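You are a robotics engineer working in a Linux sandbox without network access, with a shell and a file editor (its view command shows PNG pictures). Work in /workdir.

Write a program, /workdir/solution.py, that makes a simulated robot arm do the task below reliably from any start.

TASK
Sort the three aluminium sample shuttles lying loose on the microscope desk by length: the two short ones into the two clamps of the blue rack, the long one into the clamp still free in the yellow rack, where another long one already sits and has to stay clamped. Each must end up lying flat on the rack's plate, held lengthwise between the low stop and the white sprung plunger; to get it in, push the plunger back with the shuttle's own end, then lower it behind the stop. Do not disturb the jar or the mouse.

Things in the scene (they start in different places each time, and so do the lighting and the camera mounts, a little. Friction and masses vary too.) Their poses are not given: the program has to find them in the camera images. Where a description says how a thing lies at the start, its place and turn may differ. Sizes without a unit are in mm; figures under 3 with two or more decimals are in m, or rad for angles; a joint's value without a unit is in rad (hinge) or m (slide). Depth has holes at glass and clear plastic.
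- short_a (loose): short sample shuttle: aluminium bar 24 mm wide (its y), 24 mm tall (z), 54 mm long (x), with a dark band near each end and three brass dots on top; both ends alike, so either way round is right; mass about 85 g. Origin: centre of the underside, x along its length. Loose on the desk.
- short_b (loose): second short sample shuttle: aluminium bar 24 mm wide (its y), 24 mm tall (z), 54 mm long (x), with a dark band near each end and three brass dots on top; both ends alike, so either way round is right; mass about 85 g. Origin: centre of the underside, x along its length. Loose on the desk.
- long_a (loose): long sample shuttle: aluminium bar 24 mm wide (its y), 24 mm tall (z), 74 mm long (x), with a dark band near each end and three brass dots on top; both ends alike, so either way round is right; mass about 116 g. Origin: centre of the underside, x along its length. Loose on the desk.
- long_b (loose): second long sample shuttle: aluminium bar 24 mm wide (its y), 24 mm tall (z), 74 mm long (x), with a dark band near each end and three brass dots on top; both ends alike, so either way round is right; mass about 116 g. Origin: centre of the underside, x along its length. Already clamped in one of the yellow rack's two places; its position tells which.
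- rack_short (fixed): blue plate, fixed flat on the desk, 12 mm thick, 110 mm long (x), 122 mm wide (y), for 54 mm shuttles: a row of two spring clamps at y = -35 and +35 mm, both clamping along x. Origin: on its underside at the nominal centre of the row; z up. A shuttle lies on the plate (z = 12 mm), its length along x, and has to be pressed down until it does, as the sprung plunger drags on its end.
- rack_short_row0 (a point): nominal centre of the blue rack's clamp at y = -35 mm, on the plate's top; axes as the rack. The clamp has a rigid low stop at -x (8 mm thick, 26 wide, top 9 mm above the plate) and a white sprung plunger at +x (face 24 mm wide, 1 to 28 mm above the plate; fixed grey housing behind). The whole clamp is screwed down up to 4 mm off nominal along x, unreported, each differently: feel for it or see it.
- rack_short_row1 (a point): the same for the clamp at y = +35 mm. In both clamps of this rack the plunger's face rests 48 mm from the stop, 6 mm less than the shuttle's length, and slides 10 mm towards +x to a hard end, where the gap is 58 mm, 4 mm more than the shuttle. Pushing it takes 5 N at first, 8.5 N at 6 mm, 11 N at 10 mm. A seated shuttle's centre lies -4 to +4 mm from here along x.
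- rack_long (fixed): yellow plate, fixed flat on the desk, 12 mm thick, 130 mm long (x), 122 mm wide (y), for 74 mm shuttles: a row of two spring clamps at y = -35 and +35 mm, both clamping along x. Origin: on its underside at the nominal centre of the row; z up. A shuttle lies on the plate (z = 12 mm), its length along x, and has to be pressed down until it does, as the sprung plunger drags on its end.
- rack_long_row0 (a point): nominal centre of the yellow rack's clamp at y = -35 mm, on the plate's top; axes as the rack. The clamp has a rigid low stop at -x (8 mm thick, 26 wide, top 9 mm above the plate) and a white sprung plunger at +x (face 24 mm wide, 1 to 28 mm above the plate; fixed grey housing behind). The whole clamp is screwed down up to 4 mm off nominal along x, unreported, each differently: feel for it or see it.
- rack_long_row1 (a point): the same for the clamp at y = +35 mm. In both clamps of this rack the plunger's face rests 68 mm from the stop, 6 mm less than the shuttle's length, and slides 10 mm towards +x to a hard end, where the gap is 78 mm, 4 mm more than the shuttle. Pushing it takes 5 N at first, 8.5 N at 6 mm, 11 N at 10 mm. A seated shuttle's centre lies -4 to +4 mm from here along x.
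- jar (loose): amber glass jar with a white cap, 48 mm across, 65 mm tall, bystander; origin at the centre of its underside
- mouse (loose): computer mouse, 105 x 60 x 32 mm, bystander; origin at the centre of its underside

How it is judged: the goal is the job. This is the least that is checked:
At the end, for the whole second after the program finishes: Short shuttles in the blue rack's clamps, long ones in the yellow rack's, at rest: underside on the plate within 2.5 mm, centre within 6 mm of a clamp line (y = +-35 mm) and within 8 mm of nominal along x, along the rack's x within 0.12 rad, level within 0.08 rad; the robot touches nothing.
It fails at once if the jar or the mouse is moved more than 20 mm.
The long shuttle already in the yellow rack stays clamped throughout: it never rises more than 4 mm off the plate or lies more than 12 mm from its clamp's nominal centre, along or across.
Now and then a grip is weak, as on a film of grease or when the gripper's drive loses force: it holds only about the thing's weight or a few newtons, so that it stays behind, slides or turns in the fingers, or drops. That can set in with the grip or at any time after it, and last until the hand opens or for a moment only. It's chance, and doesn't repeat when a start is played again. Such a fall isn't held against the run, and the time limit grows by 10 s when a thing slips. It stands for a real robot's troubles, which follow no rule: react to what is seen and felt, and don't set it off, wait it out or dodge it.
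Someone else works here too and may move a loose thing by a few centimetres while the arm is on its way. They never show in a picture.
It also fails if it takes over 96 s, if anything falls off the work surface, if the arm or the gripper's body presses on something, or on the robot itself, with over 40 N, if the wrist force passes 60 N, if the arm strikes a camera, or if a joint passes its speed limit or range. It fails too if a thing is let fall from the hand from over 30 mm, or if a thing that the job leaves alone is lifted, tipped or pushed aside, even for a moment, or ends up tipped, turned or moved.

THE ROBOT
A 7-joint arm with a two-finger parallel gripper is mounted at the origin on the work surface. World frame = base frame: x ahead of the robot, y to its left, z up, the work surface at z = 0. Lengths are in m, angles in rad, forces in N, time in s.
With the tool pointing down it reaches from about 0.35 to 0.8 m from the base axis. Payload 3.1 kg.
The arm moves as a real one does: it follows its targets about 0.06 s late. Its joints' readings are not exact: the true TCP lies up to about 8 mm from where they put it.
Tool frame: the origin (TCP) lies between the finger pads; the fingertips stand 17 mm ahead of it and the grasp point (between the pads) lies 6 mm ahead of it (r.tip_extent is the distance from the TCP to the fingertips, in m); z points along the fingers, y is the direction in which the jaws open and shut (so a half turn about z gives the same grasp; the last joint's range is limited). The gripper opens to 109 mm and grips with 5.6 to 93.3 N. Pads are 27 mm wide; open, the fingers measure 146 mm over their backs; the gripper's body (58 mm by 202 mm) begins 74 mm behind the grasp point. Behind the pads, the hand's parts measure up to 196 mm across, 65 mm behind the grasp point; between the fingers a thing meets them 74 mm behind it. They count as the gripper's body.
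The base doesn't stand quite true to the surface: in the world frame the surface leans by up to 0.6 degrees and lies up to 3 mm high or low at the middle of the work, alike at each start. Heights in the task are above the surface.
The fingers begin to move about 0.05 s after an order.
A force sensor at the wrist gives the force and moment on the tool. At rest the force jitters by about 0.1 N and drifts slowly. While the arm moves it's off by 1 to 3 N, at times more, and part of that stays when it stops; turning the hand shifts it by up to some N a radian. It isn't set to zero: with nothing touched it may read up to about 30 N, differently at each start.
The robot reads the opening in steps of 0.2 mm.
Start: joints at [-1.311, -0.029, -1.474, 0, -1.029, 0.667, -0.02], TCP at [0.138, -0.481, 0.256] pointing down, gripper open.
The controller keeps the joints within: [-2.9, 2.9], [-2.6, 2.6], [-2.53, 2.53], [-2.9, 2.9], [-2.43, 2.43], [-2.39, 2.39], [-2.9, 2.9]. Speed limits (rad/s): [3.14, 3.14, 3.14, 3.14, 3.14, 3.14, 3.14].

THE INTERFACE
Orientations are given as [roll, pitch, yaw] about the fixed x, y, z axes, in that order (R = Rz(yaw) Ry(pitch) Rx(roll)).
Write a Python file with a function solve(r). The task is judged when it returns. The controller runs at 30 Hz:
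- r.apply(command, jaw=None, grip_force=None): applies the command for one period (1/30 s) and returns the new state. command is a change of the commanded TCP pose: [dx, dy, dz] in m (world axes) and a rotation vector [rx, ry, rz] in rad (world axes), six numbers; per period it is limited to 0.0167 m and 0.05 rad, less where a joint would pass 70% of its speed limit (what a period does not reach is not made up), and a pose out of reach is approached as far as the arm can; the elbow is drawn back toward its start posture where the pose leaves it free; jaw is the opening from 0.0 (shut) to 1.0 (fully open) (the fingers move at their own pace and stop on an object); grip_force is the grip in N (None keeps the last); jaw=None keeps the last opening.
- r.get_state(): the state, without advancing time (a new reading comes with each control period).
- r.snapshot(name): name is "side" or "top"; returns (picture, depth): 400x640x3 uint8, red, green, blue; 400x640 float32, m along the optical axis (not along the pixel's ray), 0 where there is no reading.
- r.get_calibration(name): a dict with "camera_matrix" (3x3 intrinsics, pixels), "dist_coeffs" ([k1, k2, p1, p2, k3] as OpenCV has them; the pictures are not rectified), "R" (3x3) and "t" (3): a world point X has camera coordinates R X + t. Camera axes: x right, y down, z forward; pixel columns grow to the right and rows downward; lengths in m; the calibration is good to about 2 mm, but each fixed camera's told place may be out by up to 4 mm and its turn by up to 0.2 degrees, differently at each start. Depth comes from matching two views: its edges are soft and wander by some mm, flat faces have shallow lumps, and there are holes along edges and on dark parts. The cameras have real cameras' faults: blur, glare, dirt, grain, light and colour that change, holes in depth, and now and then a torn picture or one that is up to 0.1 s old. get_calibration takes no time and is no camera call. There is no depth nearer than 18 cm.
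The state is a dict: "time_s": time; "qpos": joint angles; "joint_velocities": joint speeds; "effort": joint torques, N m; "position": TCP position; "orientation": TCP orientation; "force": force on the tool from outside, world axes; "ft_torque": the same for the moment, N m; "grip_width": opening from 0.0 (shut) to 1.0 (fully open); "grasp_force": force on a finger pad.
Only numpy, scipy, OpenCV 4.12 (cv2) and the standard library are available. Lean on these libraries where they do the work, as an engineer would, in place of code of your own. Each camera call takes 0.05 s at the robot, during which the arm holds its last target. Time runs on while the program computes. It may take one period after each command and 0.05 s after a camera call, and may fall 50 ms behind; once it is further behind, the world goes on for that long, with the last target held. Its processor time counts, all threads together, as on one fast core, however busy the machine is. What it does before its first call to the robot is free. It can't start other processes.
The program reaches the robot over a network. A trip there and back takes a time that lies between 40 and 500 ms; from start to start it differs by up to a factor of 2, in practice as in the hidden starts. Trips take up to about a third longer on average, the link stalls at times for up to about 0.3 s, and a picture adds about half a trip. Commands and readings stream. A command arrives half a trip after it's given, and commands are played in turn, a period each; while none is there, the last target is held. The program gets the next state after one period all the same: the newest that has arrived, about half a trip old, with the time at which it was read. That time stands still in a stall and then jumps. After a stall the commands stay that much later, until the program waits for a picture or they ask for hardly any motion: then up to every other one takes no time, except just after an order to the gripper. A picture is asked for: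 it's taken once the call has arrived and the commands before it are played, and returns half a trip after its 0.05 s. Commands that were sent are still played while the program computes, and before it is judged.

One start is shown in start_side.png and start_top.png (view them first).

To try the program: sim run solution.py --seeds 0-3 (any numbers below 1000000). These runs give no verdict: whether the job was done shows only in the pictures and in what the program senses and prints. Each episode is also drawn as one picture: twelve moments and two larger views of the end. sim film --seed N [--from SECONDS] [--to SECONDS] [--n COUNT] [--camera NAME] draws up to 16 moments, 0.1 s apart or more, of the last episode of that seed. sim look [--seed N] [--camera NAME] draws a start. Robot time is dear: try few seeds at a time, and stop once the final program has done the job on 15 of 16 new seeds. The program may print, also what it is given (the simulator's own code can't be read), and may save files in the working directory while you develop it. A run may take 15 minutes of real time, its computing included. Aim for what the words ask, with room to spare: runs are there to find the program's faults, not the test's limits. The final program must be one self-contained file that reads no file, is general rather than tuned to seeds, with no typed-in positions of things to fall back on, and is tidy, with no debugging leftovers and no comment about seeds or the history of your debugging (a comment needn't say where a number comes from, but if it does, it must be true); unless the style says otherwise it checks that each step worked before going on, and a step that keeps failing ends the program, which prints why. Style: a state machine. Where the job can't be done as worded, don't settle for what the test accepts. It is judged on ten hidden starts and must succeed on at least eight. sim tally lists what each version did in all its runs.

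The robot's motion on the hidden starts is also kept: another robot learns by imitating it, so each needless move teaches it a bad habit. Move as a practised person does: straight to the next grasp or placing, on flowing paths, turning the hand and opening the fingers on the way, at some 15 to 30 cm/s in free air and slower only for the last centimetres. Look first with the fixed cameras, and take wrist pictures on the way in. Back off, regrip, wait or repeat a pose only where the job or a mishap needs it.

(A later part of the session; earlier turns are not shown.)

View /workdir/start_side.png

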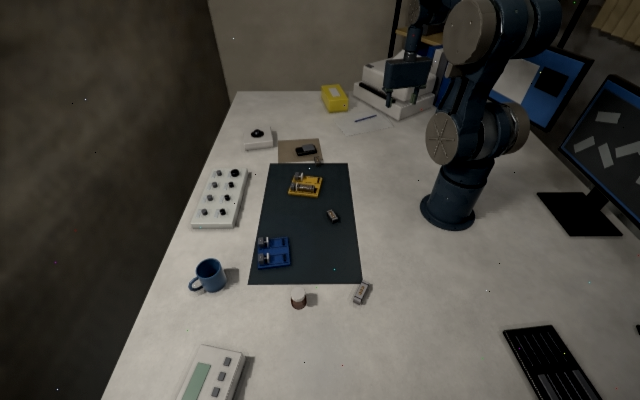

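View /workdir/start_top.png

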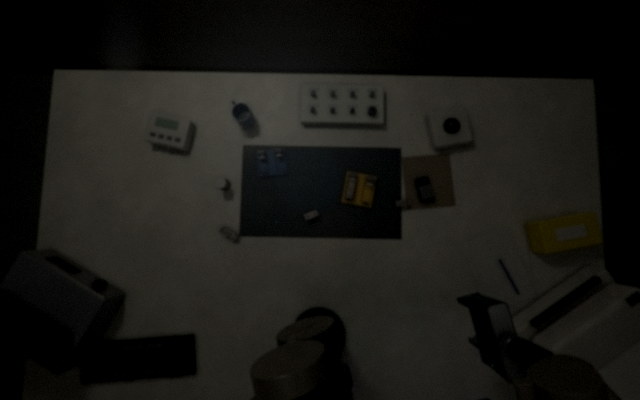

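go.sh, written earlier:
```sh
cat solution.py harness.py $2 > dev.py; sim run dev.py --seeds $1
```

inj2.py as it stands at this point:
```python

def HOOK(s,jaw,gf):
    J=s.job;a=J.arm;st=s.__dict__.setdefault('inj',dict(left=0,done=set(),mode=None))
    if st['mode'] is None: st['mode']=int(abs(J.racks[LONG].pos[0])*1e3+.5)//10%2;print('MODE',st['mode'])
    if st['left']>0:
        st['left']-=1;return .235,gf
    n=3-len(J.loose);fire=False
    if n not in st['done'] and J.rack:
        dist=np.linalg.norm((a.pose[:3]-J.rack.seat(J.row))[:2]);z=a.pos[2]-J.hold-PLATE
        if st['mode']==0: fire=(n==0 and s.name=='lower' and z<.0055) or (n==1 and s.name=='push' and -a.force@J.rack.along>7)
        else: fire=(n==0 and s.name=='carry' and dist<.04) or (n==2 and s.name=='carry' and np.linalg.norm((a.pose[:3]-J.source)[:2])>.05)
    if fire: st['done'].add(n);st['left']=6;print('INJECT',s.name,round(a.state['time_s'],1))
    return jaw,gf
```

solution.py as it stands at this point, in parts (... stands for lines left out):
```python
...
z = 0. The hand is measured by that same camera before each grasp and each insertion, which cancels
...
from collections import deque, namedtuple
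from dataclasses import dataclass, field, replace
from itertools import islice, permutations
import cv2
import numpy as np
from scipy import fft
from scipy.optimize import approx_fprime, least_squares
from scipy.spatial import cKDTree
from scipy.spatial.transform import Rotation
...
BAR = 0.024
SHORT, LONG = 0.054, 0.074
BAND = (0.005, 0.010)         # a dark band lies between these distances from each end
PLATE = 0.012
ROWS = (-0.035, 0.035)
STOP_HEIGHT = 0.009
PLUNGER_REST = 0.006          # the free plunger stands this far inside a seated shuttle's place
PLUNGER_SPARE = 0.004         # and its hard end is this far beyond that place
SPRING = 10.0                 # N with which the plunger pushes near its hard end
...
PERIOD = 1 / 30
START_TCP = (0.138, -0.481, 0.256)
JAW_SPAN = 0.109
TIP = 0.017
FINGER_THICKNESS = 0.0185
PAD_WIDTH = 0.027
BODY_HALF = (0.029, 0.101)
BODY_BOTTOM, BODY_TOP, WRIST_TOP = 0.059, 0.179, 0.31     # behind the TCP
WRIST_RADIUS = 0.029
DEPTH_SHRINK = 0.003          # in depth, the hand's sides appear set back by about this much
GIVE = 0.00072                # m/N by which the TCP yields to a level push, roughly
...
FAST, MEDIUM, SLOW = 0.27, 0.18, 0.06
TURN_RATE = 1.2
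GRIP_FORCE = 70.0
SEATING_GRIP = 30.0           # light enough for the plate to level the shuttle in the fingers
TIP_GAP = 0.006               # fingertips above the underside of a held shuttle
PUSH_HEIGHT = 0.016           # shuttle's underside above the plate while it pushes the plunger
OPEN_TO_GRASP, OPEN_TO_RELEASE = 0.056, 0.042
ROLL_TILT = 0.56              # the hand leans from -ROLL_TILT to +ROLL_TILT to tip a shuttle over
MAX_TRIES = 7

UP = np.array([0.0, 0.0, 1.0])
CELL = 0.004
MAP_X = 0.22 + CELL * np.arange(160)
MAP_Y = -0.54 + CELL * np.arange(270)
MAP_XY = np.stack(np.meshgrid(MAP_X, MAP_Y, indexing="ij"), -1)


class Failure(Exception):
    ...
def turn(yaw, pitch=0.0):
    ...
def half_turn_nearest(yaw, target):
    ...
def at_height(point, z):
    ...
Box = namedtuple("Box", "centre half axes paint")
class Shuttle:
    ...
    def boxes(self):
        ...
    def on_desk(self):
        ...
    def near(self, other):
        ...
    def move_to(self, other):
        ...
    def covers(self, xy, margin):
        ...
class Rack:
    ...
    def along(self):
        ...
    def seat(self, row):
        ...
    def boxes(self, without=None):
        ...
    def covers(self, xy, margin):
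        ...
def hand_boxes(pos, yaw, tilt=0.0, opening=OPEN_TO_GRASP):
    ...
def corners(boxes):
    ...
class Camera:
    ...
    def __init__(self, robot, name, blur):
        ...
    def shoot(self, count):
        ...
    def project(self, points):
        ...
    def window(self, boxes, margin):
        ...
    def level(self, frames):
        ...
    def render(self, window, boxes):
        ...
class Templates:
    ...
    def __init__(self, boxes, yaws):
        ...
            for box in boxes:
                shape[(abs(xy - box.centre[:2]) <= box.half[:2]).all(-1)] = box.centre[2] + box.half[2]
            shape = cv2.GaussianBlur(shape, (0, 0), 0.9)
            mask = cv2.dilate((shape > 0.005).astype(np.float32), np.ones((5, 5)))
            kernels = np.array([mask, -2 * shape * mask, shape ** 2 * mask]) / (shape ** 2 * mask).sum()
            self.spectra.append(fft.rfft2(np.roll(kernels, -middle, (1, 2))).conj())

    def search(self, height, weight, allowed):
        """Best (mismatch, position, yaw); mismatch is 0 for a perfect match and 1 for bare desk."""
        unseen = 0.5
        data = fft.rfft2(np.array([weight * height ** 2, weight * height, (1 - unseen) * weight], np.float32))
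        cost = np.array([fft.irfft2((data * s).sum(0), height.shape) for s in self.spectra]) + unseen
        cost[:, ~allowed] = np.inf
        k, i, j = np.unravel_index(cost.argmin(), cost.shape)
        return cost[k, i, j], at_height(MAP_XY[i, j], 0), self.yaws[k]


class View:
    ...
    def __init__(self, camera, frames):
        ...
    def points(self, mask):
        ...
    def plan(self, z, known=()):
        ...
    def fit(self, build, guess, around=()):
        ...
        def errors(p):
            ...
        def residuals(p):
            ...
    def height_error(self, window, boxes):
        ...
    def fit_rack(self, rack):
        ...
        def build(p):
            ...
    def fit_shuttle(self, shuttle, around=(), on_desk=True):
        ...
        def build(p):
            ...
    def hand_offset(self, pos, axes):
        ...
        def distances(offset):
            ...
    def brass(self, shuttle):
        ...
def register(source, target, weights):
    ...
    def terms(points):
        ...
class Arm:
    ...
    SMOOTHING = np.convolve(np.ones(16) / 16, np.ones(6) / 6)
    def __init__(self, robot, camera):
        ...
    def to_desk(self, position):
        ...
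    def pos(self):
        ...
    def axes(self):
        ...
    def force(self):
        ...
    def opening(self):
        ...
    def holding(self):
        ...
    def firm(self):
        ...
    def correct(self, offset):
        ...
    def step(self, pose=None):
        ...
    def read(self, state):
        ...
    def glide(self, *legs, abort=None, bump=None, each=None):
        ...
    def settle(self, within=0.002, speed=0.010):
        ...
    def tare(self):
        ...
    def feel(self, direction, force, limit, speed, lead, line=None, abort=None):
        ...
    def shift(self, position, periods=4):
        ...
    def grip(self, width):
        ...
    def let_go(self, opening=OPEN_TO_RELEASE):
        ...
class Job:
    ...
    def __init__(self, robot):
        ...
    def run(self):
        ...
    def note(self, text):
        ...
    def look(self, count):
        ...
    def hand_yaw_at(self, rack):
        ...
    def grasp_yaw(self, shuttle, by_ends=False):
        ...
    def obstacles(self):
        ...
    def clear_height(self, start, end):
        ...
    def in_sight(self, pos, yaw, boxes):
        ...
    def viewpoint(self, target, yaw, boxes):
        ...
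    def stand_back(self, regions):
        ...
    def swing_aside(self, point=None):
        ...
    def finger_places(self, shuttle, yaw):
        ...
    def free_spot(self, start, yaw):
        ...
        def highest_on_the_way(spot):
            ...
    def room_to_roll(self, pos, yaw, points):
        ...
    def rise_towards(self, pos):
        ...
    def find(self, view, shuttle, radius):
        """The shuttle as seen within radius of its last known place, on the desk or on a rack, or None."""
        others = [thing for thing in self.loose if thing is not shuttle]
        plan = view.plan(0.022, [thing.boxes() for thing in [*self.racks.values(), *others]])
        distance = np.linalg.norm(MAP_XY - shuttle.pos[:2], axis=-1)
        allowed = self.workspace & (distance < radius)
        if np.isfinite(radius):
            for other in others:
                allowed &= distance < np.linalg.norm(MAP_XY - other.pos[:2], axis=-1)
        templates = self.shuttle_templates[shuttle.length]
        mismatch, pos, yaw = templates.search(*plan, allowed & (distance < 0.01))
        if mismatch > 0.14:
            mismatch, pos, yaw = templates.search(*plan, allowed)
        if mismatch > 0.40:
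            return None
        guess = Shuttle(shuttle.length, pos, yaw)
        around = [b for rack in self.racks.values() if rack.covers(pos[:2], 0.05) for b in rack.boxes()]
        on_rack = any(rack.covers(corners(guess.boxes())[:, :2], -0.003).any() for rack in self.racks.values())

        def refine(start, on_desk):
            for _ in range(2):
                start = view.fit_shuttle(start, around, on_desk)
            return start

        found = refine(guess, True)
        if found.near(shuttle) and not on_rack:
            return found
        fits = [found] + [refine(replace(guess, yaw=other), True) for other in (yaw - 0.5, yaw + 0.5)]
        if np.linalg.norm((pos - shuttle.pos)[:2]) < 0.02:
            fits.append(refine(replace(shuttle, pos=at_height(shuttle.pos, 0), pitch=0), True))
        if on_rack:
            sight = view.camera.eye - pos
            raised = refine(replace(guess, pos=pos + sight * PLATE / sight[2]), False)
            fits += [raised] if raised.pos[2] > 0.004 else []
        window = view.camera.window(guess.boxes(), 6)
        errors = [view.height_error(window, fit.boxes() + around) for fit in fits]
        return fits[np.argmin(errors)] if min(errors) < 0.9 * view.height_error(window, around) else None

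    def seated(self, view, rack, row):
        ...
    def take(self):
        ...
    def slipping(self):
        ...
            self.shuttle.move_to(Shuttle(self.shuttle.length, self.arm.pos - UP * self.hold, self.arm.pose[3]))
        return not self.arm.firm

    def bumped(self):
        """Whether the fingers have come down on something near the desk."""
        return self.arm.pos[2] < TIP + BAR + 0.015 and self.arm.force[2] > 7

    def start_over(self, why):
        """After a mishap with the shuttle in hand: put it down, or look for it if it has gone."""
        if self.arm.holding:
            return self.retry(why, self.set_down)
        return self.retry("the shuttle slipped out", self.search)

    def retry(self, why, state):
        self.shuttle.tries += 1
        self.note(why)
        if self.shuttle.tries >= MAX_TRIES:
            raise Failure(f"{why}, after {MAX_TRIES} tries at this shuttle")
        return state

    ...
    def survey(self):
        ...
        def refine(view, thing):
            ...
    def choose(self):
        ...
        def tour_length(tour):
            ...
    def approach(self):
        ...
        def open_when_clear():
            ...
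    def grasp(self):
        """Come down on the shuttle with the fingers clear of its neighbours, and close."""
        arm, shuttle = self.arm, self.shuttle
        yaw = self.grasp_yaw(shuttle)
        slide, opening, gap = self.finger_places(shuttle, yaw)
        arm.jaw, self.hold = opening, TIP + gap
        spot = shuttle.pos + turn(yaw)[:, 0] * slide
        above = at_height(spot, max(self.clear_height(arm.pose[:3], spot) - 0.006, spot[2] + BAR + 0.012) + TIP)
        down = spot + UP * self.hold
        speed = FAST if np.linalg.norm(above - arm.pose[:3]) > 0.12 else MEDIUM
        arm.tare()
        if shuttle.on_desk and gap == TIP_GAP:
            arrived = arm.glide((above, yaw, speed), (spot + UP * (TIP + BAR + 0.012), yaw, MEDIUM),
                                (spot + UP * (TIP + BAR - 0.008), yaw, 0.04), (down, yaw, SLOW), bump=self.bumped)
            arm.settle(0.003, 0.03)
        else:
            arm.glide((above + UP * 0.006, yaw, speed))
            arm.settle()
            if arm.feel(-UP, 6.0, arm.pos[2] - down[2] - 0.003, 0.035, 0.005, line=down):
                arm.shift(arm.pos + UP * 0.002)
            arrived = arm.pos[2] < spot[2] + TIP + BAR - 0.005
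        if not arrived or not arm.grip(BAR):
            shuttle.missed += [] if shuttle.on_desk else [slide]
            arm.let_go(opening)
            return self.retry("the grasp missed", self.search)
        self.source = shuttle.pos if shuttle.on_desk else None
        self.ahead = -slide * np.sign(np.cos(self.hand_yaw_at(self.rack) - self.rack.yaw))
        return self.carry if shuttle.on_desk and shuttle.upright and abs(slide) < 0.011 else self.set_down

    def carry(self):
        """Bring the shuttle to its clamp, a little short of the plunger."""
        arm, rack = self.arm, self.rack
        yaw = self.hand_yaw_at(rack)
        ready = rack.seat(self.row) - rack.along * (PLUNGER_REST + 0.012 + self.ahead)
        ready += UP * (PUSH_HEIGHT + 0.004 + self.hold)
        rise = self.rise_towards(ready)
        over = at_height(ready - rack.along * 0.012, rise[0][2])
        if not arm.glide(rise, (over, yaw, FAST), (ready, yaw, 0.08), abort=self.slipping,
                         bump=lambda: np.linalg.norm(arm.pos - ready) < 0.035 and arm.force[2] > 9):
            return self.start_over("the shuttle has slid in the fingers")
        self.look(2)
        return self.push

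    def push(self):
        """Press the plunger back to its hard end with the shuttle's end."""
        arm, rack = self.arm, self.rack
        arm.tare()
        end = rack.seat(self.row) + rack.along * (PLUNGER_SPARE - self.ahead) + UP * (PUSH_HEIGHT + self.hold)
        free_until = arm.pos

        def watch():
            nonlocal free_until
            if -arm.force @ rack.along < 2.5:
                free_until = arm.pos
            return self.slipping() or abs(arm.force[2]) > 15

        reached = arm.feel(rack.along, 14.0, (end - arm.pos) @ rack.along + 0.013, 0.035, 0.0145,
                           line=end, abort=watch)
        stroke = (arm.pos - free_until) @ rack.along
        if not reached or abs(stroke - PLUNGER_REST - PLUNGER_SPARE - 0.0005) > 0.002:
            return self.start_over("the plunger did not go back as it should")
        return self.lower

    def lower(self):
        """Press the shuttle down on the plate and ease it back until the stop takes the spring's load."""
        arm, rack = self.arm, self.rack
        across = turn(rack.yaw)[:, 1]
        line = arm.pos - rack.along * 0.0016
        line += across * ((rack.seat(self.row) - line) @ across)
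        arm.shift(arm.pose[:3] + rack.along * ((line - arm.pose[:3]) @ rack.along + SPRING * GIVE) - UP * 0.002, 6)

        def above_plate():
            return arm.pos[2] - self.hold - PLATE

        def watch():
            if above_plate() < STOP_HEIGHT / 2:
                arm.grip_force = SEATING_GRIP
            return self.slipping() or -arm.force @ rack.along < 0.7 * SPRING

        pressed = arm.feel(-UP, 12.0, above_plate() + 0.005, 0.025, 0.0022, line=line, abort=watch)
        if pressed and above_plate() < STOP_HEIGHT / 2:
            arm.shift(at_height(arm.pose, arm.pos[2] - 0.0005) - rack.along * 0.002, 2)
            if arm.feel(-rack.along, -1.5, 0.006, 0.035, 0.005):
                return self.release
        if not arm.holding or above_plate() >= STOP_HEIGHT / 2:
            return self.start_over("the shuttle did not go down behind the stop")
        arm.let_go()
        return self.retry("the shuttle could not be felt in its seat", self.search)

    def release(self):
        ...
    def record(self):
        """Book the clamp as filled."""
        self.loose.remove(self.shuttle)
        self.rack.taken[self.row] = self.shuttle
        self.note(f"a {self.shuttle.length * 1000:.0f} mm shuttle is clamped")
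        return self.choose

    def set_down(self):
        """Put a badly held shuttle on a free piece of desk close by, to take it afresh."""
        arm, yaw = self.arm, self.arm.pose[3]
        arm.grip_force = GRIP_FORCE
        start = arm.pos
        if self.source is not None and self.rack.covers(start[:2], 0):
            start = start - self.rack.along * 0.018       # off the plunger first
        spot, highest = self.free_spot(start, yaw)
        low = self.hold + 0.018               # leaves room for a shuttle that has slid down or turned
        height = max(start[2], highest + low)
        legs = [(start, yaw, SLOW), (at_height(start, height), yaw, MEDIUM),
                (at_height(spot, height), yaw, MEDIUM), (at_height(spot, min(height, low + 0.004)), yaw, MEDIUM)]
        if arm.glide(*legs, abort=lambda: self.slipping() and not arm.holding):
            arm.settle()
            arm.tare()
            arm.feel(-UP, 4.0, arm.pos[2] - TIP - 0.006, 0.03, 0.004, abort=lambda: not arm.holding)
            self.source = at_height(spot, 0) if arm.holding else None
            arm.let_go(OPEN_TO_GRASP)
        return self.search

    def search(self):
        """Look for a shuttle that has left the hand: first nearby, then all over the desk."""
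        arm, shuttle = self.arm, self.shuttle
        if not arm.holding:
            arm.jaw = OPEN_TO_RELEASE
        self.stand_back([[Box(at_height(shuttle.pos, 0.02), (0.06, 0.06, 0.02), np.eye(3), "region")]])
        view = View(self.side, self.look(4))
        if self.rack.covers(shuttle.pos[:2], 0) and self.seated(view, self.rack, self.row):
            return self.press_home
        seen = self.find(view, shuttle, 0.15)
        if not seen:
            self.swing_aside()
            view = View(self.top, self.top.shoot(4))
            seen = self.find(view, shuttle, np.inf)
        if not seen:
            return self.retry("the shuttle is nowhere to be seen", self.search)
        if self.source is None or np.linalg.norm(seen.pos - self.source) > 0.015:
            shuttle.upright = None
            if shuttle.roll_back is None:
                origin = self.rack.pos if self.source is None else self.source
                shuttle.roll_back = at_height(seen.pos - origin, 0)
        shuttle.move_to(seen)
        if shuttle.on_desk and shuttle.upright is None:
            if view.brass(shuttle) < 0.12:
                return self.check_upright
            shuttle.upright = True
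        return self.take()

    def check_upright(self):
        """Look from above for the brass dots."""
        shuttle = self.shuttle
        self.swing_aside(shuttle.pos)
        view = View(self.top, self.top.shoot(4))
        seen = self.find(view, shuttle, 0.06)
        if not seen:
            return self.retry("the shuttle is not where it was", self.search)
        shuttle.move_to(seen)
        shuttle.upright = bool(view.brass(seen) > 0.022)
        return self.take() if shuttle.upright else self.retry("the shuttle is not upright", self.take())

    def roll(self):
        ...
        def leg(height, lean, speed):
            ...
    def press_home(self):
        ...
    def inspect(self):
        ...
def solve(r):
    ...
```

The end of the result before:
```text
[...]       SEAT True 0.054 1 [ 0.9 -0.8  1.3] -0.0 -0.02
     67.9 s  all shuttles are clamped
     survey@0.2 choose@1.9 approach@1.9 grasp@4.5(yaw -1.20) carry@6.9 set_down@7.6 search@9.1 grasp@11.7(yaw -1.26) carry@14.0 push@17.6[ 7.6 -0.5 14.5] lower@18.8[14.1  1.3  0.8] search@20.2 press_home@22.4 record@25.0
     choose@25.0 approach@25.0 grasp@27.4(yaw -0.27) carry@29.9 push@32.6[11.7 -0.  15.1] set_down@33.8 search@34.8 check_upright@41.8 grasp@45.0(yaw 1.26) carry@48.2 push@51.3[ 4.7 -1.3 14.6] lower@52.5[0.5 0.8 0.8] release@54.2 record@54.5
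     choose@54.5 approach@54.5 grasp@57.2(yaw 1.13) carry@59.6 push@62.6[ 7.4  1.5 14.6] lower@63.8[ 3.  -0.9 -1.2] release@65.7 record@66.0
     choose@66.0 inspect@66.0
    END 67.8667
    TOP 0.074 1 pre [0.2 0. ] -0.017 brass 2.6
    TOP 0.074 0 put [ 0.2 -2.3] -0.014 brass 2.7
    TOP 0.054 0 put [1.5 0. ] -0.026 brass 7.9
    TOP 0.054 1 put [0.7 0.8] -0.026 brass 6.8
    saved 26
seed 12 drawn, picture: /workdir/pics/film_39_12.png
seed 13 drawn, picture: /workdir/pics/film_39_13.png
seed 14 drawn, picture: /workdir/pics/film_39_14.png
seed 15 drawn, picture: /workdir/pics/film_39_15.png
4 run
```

```bash
cd /workdir; sim film --seed 13 --from 27.2 --to 28.86 --n 4 --camera side
```

View /workdir/pics/film_39_13.png

```text
picture: /workdir/pics/part_1_13.png
```

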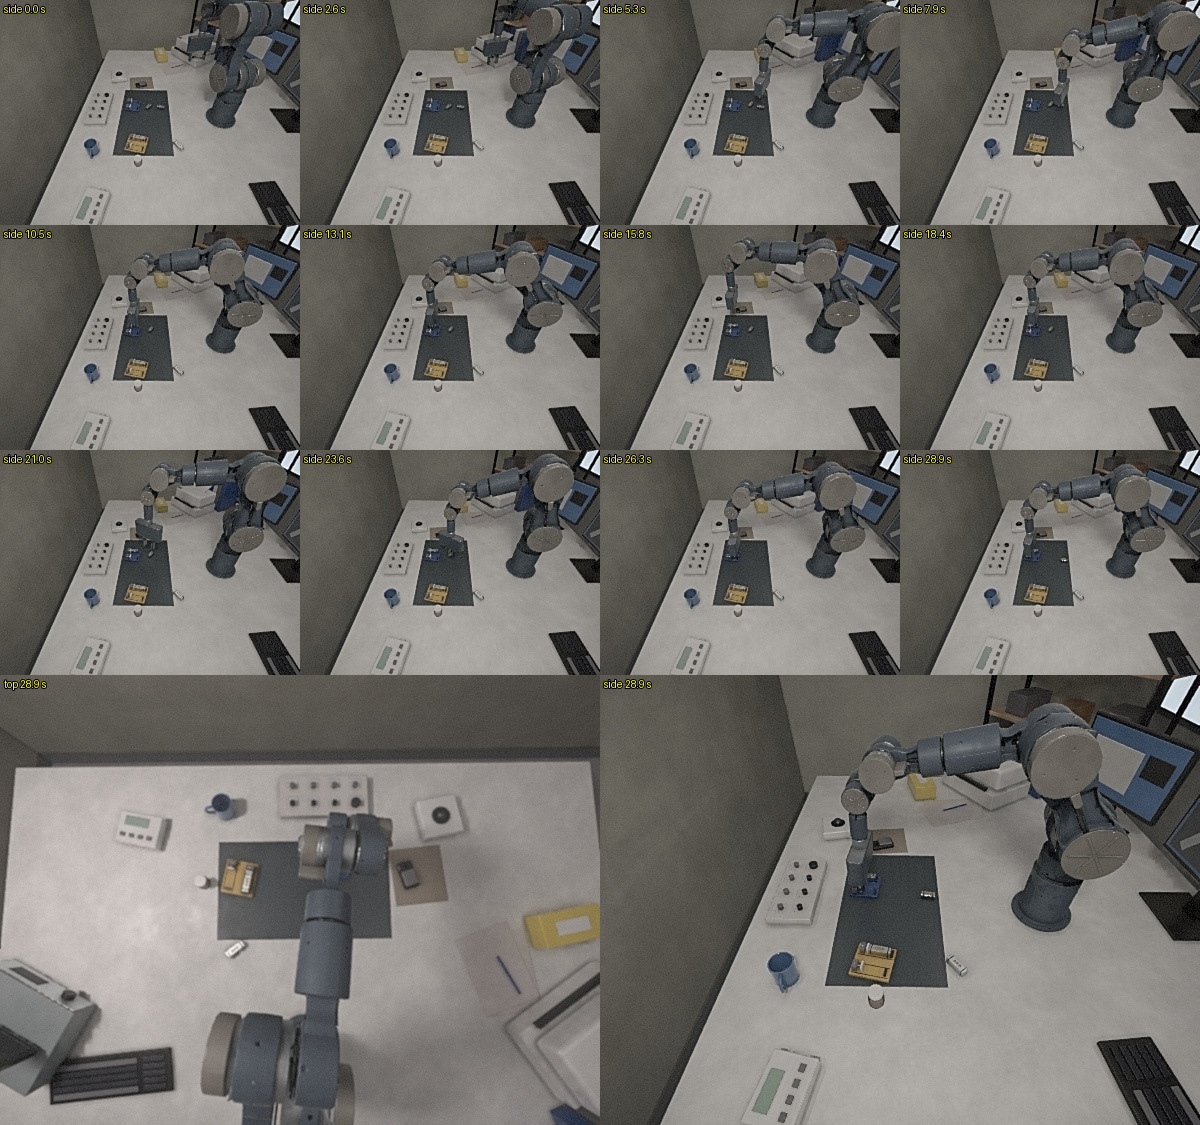

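```bash
cd /workdir; python3 - <<'E'
s=open('solution.py').read()
def rep(a,b):
    global s
    assert a in s,a
    s=s.replace(a,b)
def between(a,b,new):
    global s
    i=s.index(a);j=s.index(b,i);s=s[:i]+new+s[j:]
between("    def start_over(","    def retry(","")
rep('''            return self.start_over("the shuttle has slid in the fingers")''','''            return self.retry("the shuttle slipped", self.set_down if arm.holding else self.search)''')
rep('''self.start_over("the plunger did not go back as it should")''','''self.retry("the plunger did not go back as it should", self.back_off)''')
rep('''        if not arm.holding or above_plate() >= STOP_HEIGHT / 2:
            return self.start_over("the shuttle did not go down behind the stop")''','''        if above_plate() >= STOP_HEIGHT / 2:
            return self.retry("the shuttle did not go down behind the stop", self.back_off)''')
rep("        return self.carry if shuttle.on_desk and shuttle.upright and abs(slide) < 0.011 else self.set_down\n",'''        if not shuttle.on_desk:
            return self.lift_off
        return self.carry if shuttle.upright and abs(slide) < 0.011 else self.set_down
''')
between("    def set_down(","    def search(",'''    def back_off(self):
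        """Draw back from the plunger gently: the jaws may have closed on it if the shuttle has gone."""
        arm = self.arm
        arm.grip_force = GRIP_FORCE
        arm.shift(arm.pos + UP * 0.001 - self.rack.along * 0.002, 6)
        stuck = arm.feel(-self.rack.along, 8.0, 0.020, 0.05, 0.012)
        if stuck or not arm.holding:
            arm.let_go()
            return self.search
        return self.set_down

    def lift_off(self):
        """Lift a shuttle off a rack gently: the jaws may have closed on a clamp instead."""
        if self.arm.feel(UP, 14.0, 0.008, 0.03, 0.0035):
            self.arm.let_go()
            return self.retry("the shuttle does not come off the rack", self.search)
        return self.set_down

    def set_down(self):
        """Put a badly held shuttle on a free piece of desk close by, to take it afresh."""
        arm, start, yaw = self.arm, self.arm.pos, self.arm.pose[3]
        spot, highest = self.free_spot(start, yaw)
        low = self.hold + 0.020               # leaves room for a shuttle that has slid down or turned
        height = max(start[2], highest + low)

        def lost():
            return self.slipping() and not arm.holding

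        if arm.glide((at_height(start, height), yaw, MEDIUM), (at_height(spot, height), yaw, MEDIUM),
                     (at_height(spot, low), yaw, SLOW), abort=lost, bump=lambda: arm.force[2] > 9):
            arm.settle()
            arm.tare()
            arm.feel(-UP, 4.0, arm.pos[2] - TIP - 0.006, 0.03, 0.004, abort=lost)
            self.source = at_height(spot, 0) if arm.holding else None
        arm.let_go(OPEN_TO_GRASP)
        return self.search

''')
rep("        if mismatch > 0.40:\n","        if mismatch > (0.40 if np.isfinite(radius) else 0.25):\n")
rep("        seen = self.find(view, shuttle, 0.15)\n","        seen = self.find(view, shuttle, 0.15) or self.find(view, shuttle, np.inf)\n")
rep("            if view.brass(shuttle) < 0.12:\n","            if view.brass(shuttle) < DOTS_SEEN[view.camera.name]:\n")
rep("view.brass(seen) > 0.022",'view.brass(seen) >= DOTS_SEEN["top"]')
rep("UP = np.array","DOTS_SEEN = {\"top\": 0.022, \"side\": 0.12}      # View.brass above which a shuttle is surely upright\n\nUP = np.array")
open('solution.py','w').write(s)
E
sed -i "s/st\['mode'\]=int(.*%2;/st['mode']=MODE;/" inj2.py
(echo MODE=0; cat inj2.py) | sed "s/(n==0 and s.name=='lower' and z<.0055) or (n==1 and/(n==0 and s.name=='lower' and z<.012) or (n==1 and/" > i.py; bash go.sh 13-13 i.py
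(echo MODE=1; cat inj2.py) > i.py; bash go.sh 16-18 i.py
```

```text
seed 13: stopped at 96.01 s: out of time (96.01 s, 2.37 s of it while the program computed)
  peaks (forces smoothed over 0.04 s; joint_speed as a share of its limit): {'wrist_N': 24.02, 'joint_speed': 0.41}; upsets: ['short_a was moved 32 mm at 3.5 s']
  printed:
    MODE 0
    INJECT lower 11.6
     11.9 s  the shuttle did not go down behind the stop
      SEAT False 0.054 0 [-3.3  1.1 10.5] -0.13 0.03
      brass side 0.38 [ 0.641 -0.228  0.   ] 2.98
     41.2 s  a 54 mm shuttle is clamped
     44.3 s  the shuttle has moved
    INJECT push 50.5
     50.9 s  the plunger did not go back as it should
      SEAT False 0.054 1 [  7.7 -21.3 -16.5] 0.28 -0.24
      brass top 0.071 [ 0.353 -0.044  0.   ] 0.19
     67.9 s  the shuttle did not go down behind the stop
      SEAT False 0.054 1 [-2.2  2.1  5.9] -0.08 0.02
      brass side 0.359 [ 0.675 -0.003  0.   ] 2.96
seed 13 drawn, picture: /workdir/pics/film_40_13.png
1 run
seed 16: stopped at 116.01 s: out of time (116.01 s, 2.67 s of it while the program computed)
  peaks (forces smoothed over 0.04 s; joint_speed as a share of its limit): {'wrist_N': 25.83, 'joint_speed': 0.53}; upsets: ['short_a was moved 20 mm at 95.0 s']
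  printed:
    MODE 1
      7.5 s  the shuttle slipped
    INJECT carry 14.7
     15.6 s  the shuttle slipped
      SEAT False 0.054 0 [  3.5 -12.2 -20.4] 0.15 0.01
      brass side -0.008 [ 0.527 -0.21   0.   ] 0.32
      brass top 0.002 [ 0.524 -0.213  0.   ] 0.33
     21.0 s  the shuttle is not upright
      brass top 0.012 [ 0.504 -0.195  0.   ] 0.23
     60.2 s  the shuttle is not upright
      brass top 0.004 [ 0.499 -0.2    0.   ] 0.19
     70.0 s  the shuttle is not upright
      brass top 0.053 [ 0.495 -0.204  0.   ] 0.12
     88.8 s  a 54 mm shuttle is clamped
    100.4 s  a 74 mm shuttle is clamped
    103.5 s  the shuttle has moved
    INJECT carry 106.6
    107.5 s  the shuttle slipped
      brass side 0.058 [0.527 0.269 0.   ] 0.82
      brass top 0.097 [0.528 0.271 0.   ] 0.78
seed 17: ran (55.98 s, 2.51 s of it while the program computed)
  peaks (forces smoothed over 0.04 s; joint_speed as a share of its limit): {'wrist_N': 26.35, 'joint_speed': 0.38}
  printed:
    MODE 1
    INJECT carry 7.5
      8.5 s  the shuttle slipped
      SEAT False 0.074 1 [  0.5 -18.5 -17.7] -0.03 0.07
      brass side 0.328 [ 0.533 -0.101  0.   ] 2.86
     18.8 s  a 74 mm shuttle is clamped
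     29.5 s  a 54 mm shuttle is clamped
    INJECT carry 35.2
     36.1 s  the shuttle slipped
      brass side 0.302 [0.534 0.264 0.   ] 2.69
     46.2 s  a 54 mm shuttle is clamped
      SEAT True 0.074 1 [-0.7 -0.   1.3] -0.04 0.0
      SEAT True 0.054 0 [1.7 0.4 1.9] 0.05 -0.03
      SEAT True 0.054 1 [ 2.5 -0.9 -1. ] 0.05 -0.05
     48.7 s  all shuttles are clamped
     survey@0.0 choose@1.7 approach@1.7 grasp@4.1(yaw 0.14) carry@6.3 search@8.5 grasp@10.8(yaw -0.29) carry@13.4 push@15.7[ 4.4  1.6 14.4] lower@16.8[-0.  -1.4  0.4] release@18.6 record@18.8
     choose@18.8 approach@18.8 grasp@21.1(yaw -0.55) carry@23.3 push@26.1[ 6.1 -0.5 14.3] lower@27.3[ 2.   0.5 -0.5] release@29.2 record@29.5
     choose@29.5 approach@29.5 grasp@32.0(yaw -0.54) carry@34.4 search@36.1 grasp@38.0(yaw -0.45) carry@40.5 push@43.1[ 8.  -0.5 14.4] lower@44.3[4.  0.6 1.1] release@46.0 record@46.2
     choose@46.2 inspect@46.2
    END 48.7083
    TOP 0.074 0 pre [-0.6 -2.8] -0.02 brass 10.4
    TOP 0.074 1 put [-0.6 -1.1] -0.003 brass 8.3
    TOP 0.054 0 put [-0.2 -0.2] -0.013 brass 10.6
    TOP 0.054 1 put [0.1 0.7] -0.011 brass 10.6
    saved 27
seed 18: ran (71.62 s, 2.7 s of it while the program computed)
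  peaks (forces smoothed over 0.04 s; joint_speed as a share of its limit): {'wrist_N': 25.42, 'joint_speed': 0.24}; upsets: ['short_a was moved 35 mm at 3.3 s']
  printed:
    MODE 1
      4.9 s  the shuttle has moved
    INJECT carry 8.4
      8.9 s  the shuttle slipped
      SEAT False 0.054 0 [-8.4  6.6  9. ] 0.2 0.08
      brass side 0.193 [ 0.654 -0.201  0.   ] 3.04
     34.2 s  a 54 mm shuttle is clamped
     46.0 s  a 74 mm shuttle is clamped
    INJECT carry 51.2
     52.1 s  the shuttle slipped
      brass side 0.26 [0.581 0.024 0.   ] 3.15
     62.6 s  a 54 mm shuttle is clamped
      SEAT True 0.074 0 [ 1.4 -0.7 -0.3] 0.02 -0.03
      SEAT True 0.054 0 [0.6 3.4 3.3] 0.08 -0.09
      SEAT True 0.054 1 [0.3 2.9 1.7] 0.03 -0.05
     64.9 s  all shuttles are clamped
     survey@0.0 choose@1.4 approach@1.4 grasp@4.9(yaw -0.51) carry@7.1 search@8.9 grasp@14.7(yaw -0.10) lift_off@19.8 set_down@20.6 search@23.7 grasp@25.8(yaw -0.10) carry@28.3 push@30.4[ 3.7 -0.1 14.4] lower@31.6[-0.5 -0.2 -1.4] release@33.9 record@34.2
     choose@34.2 approach@34.2 grasp@37.4(yaw -0.05) carry@39.6 push@42.6[ 7.2 -0.6 13.4] lower@43.9[2.9 0.4 0.7] release@45.8 record@46.0
     choose@46.0 approach@46.0 grasp@48.1(yaw -0.00) carry@50.3 search@52.1 grasp@53.9(yaw 0.01) carry@56.5 push@58.6[ 4.  -0.3 14.6] lower@60.0[4.6 0.1 0.5] release@62.3 record@62.6
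     choose@62.6 inspect@62.6
    END 64.8833
    TOP 0.074 1 pre [1.3 1. ] -0.006 brass 7.3
    TOP 0.074 0 put [-0.7 -0.4] -0.002 brass 3.3
    TOP 0.054 0 put [ 2.4 -0.8] 0.01 brass 6.2
    TOP 0.054 1 put [2.1 1.2] -0.011 brass 9.1
    saved 28
seed 16 drawn, picture: /workdir/pics/film_43_16.png
seed 17 drawn, picture: /workdir/pics/film_43_17.png
seed 18 drawn, picture: /workdir/pics/film_43_18.png
3 run
```

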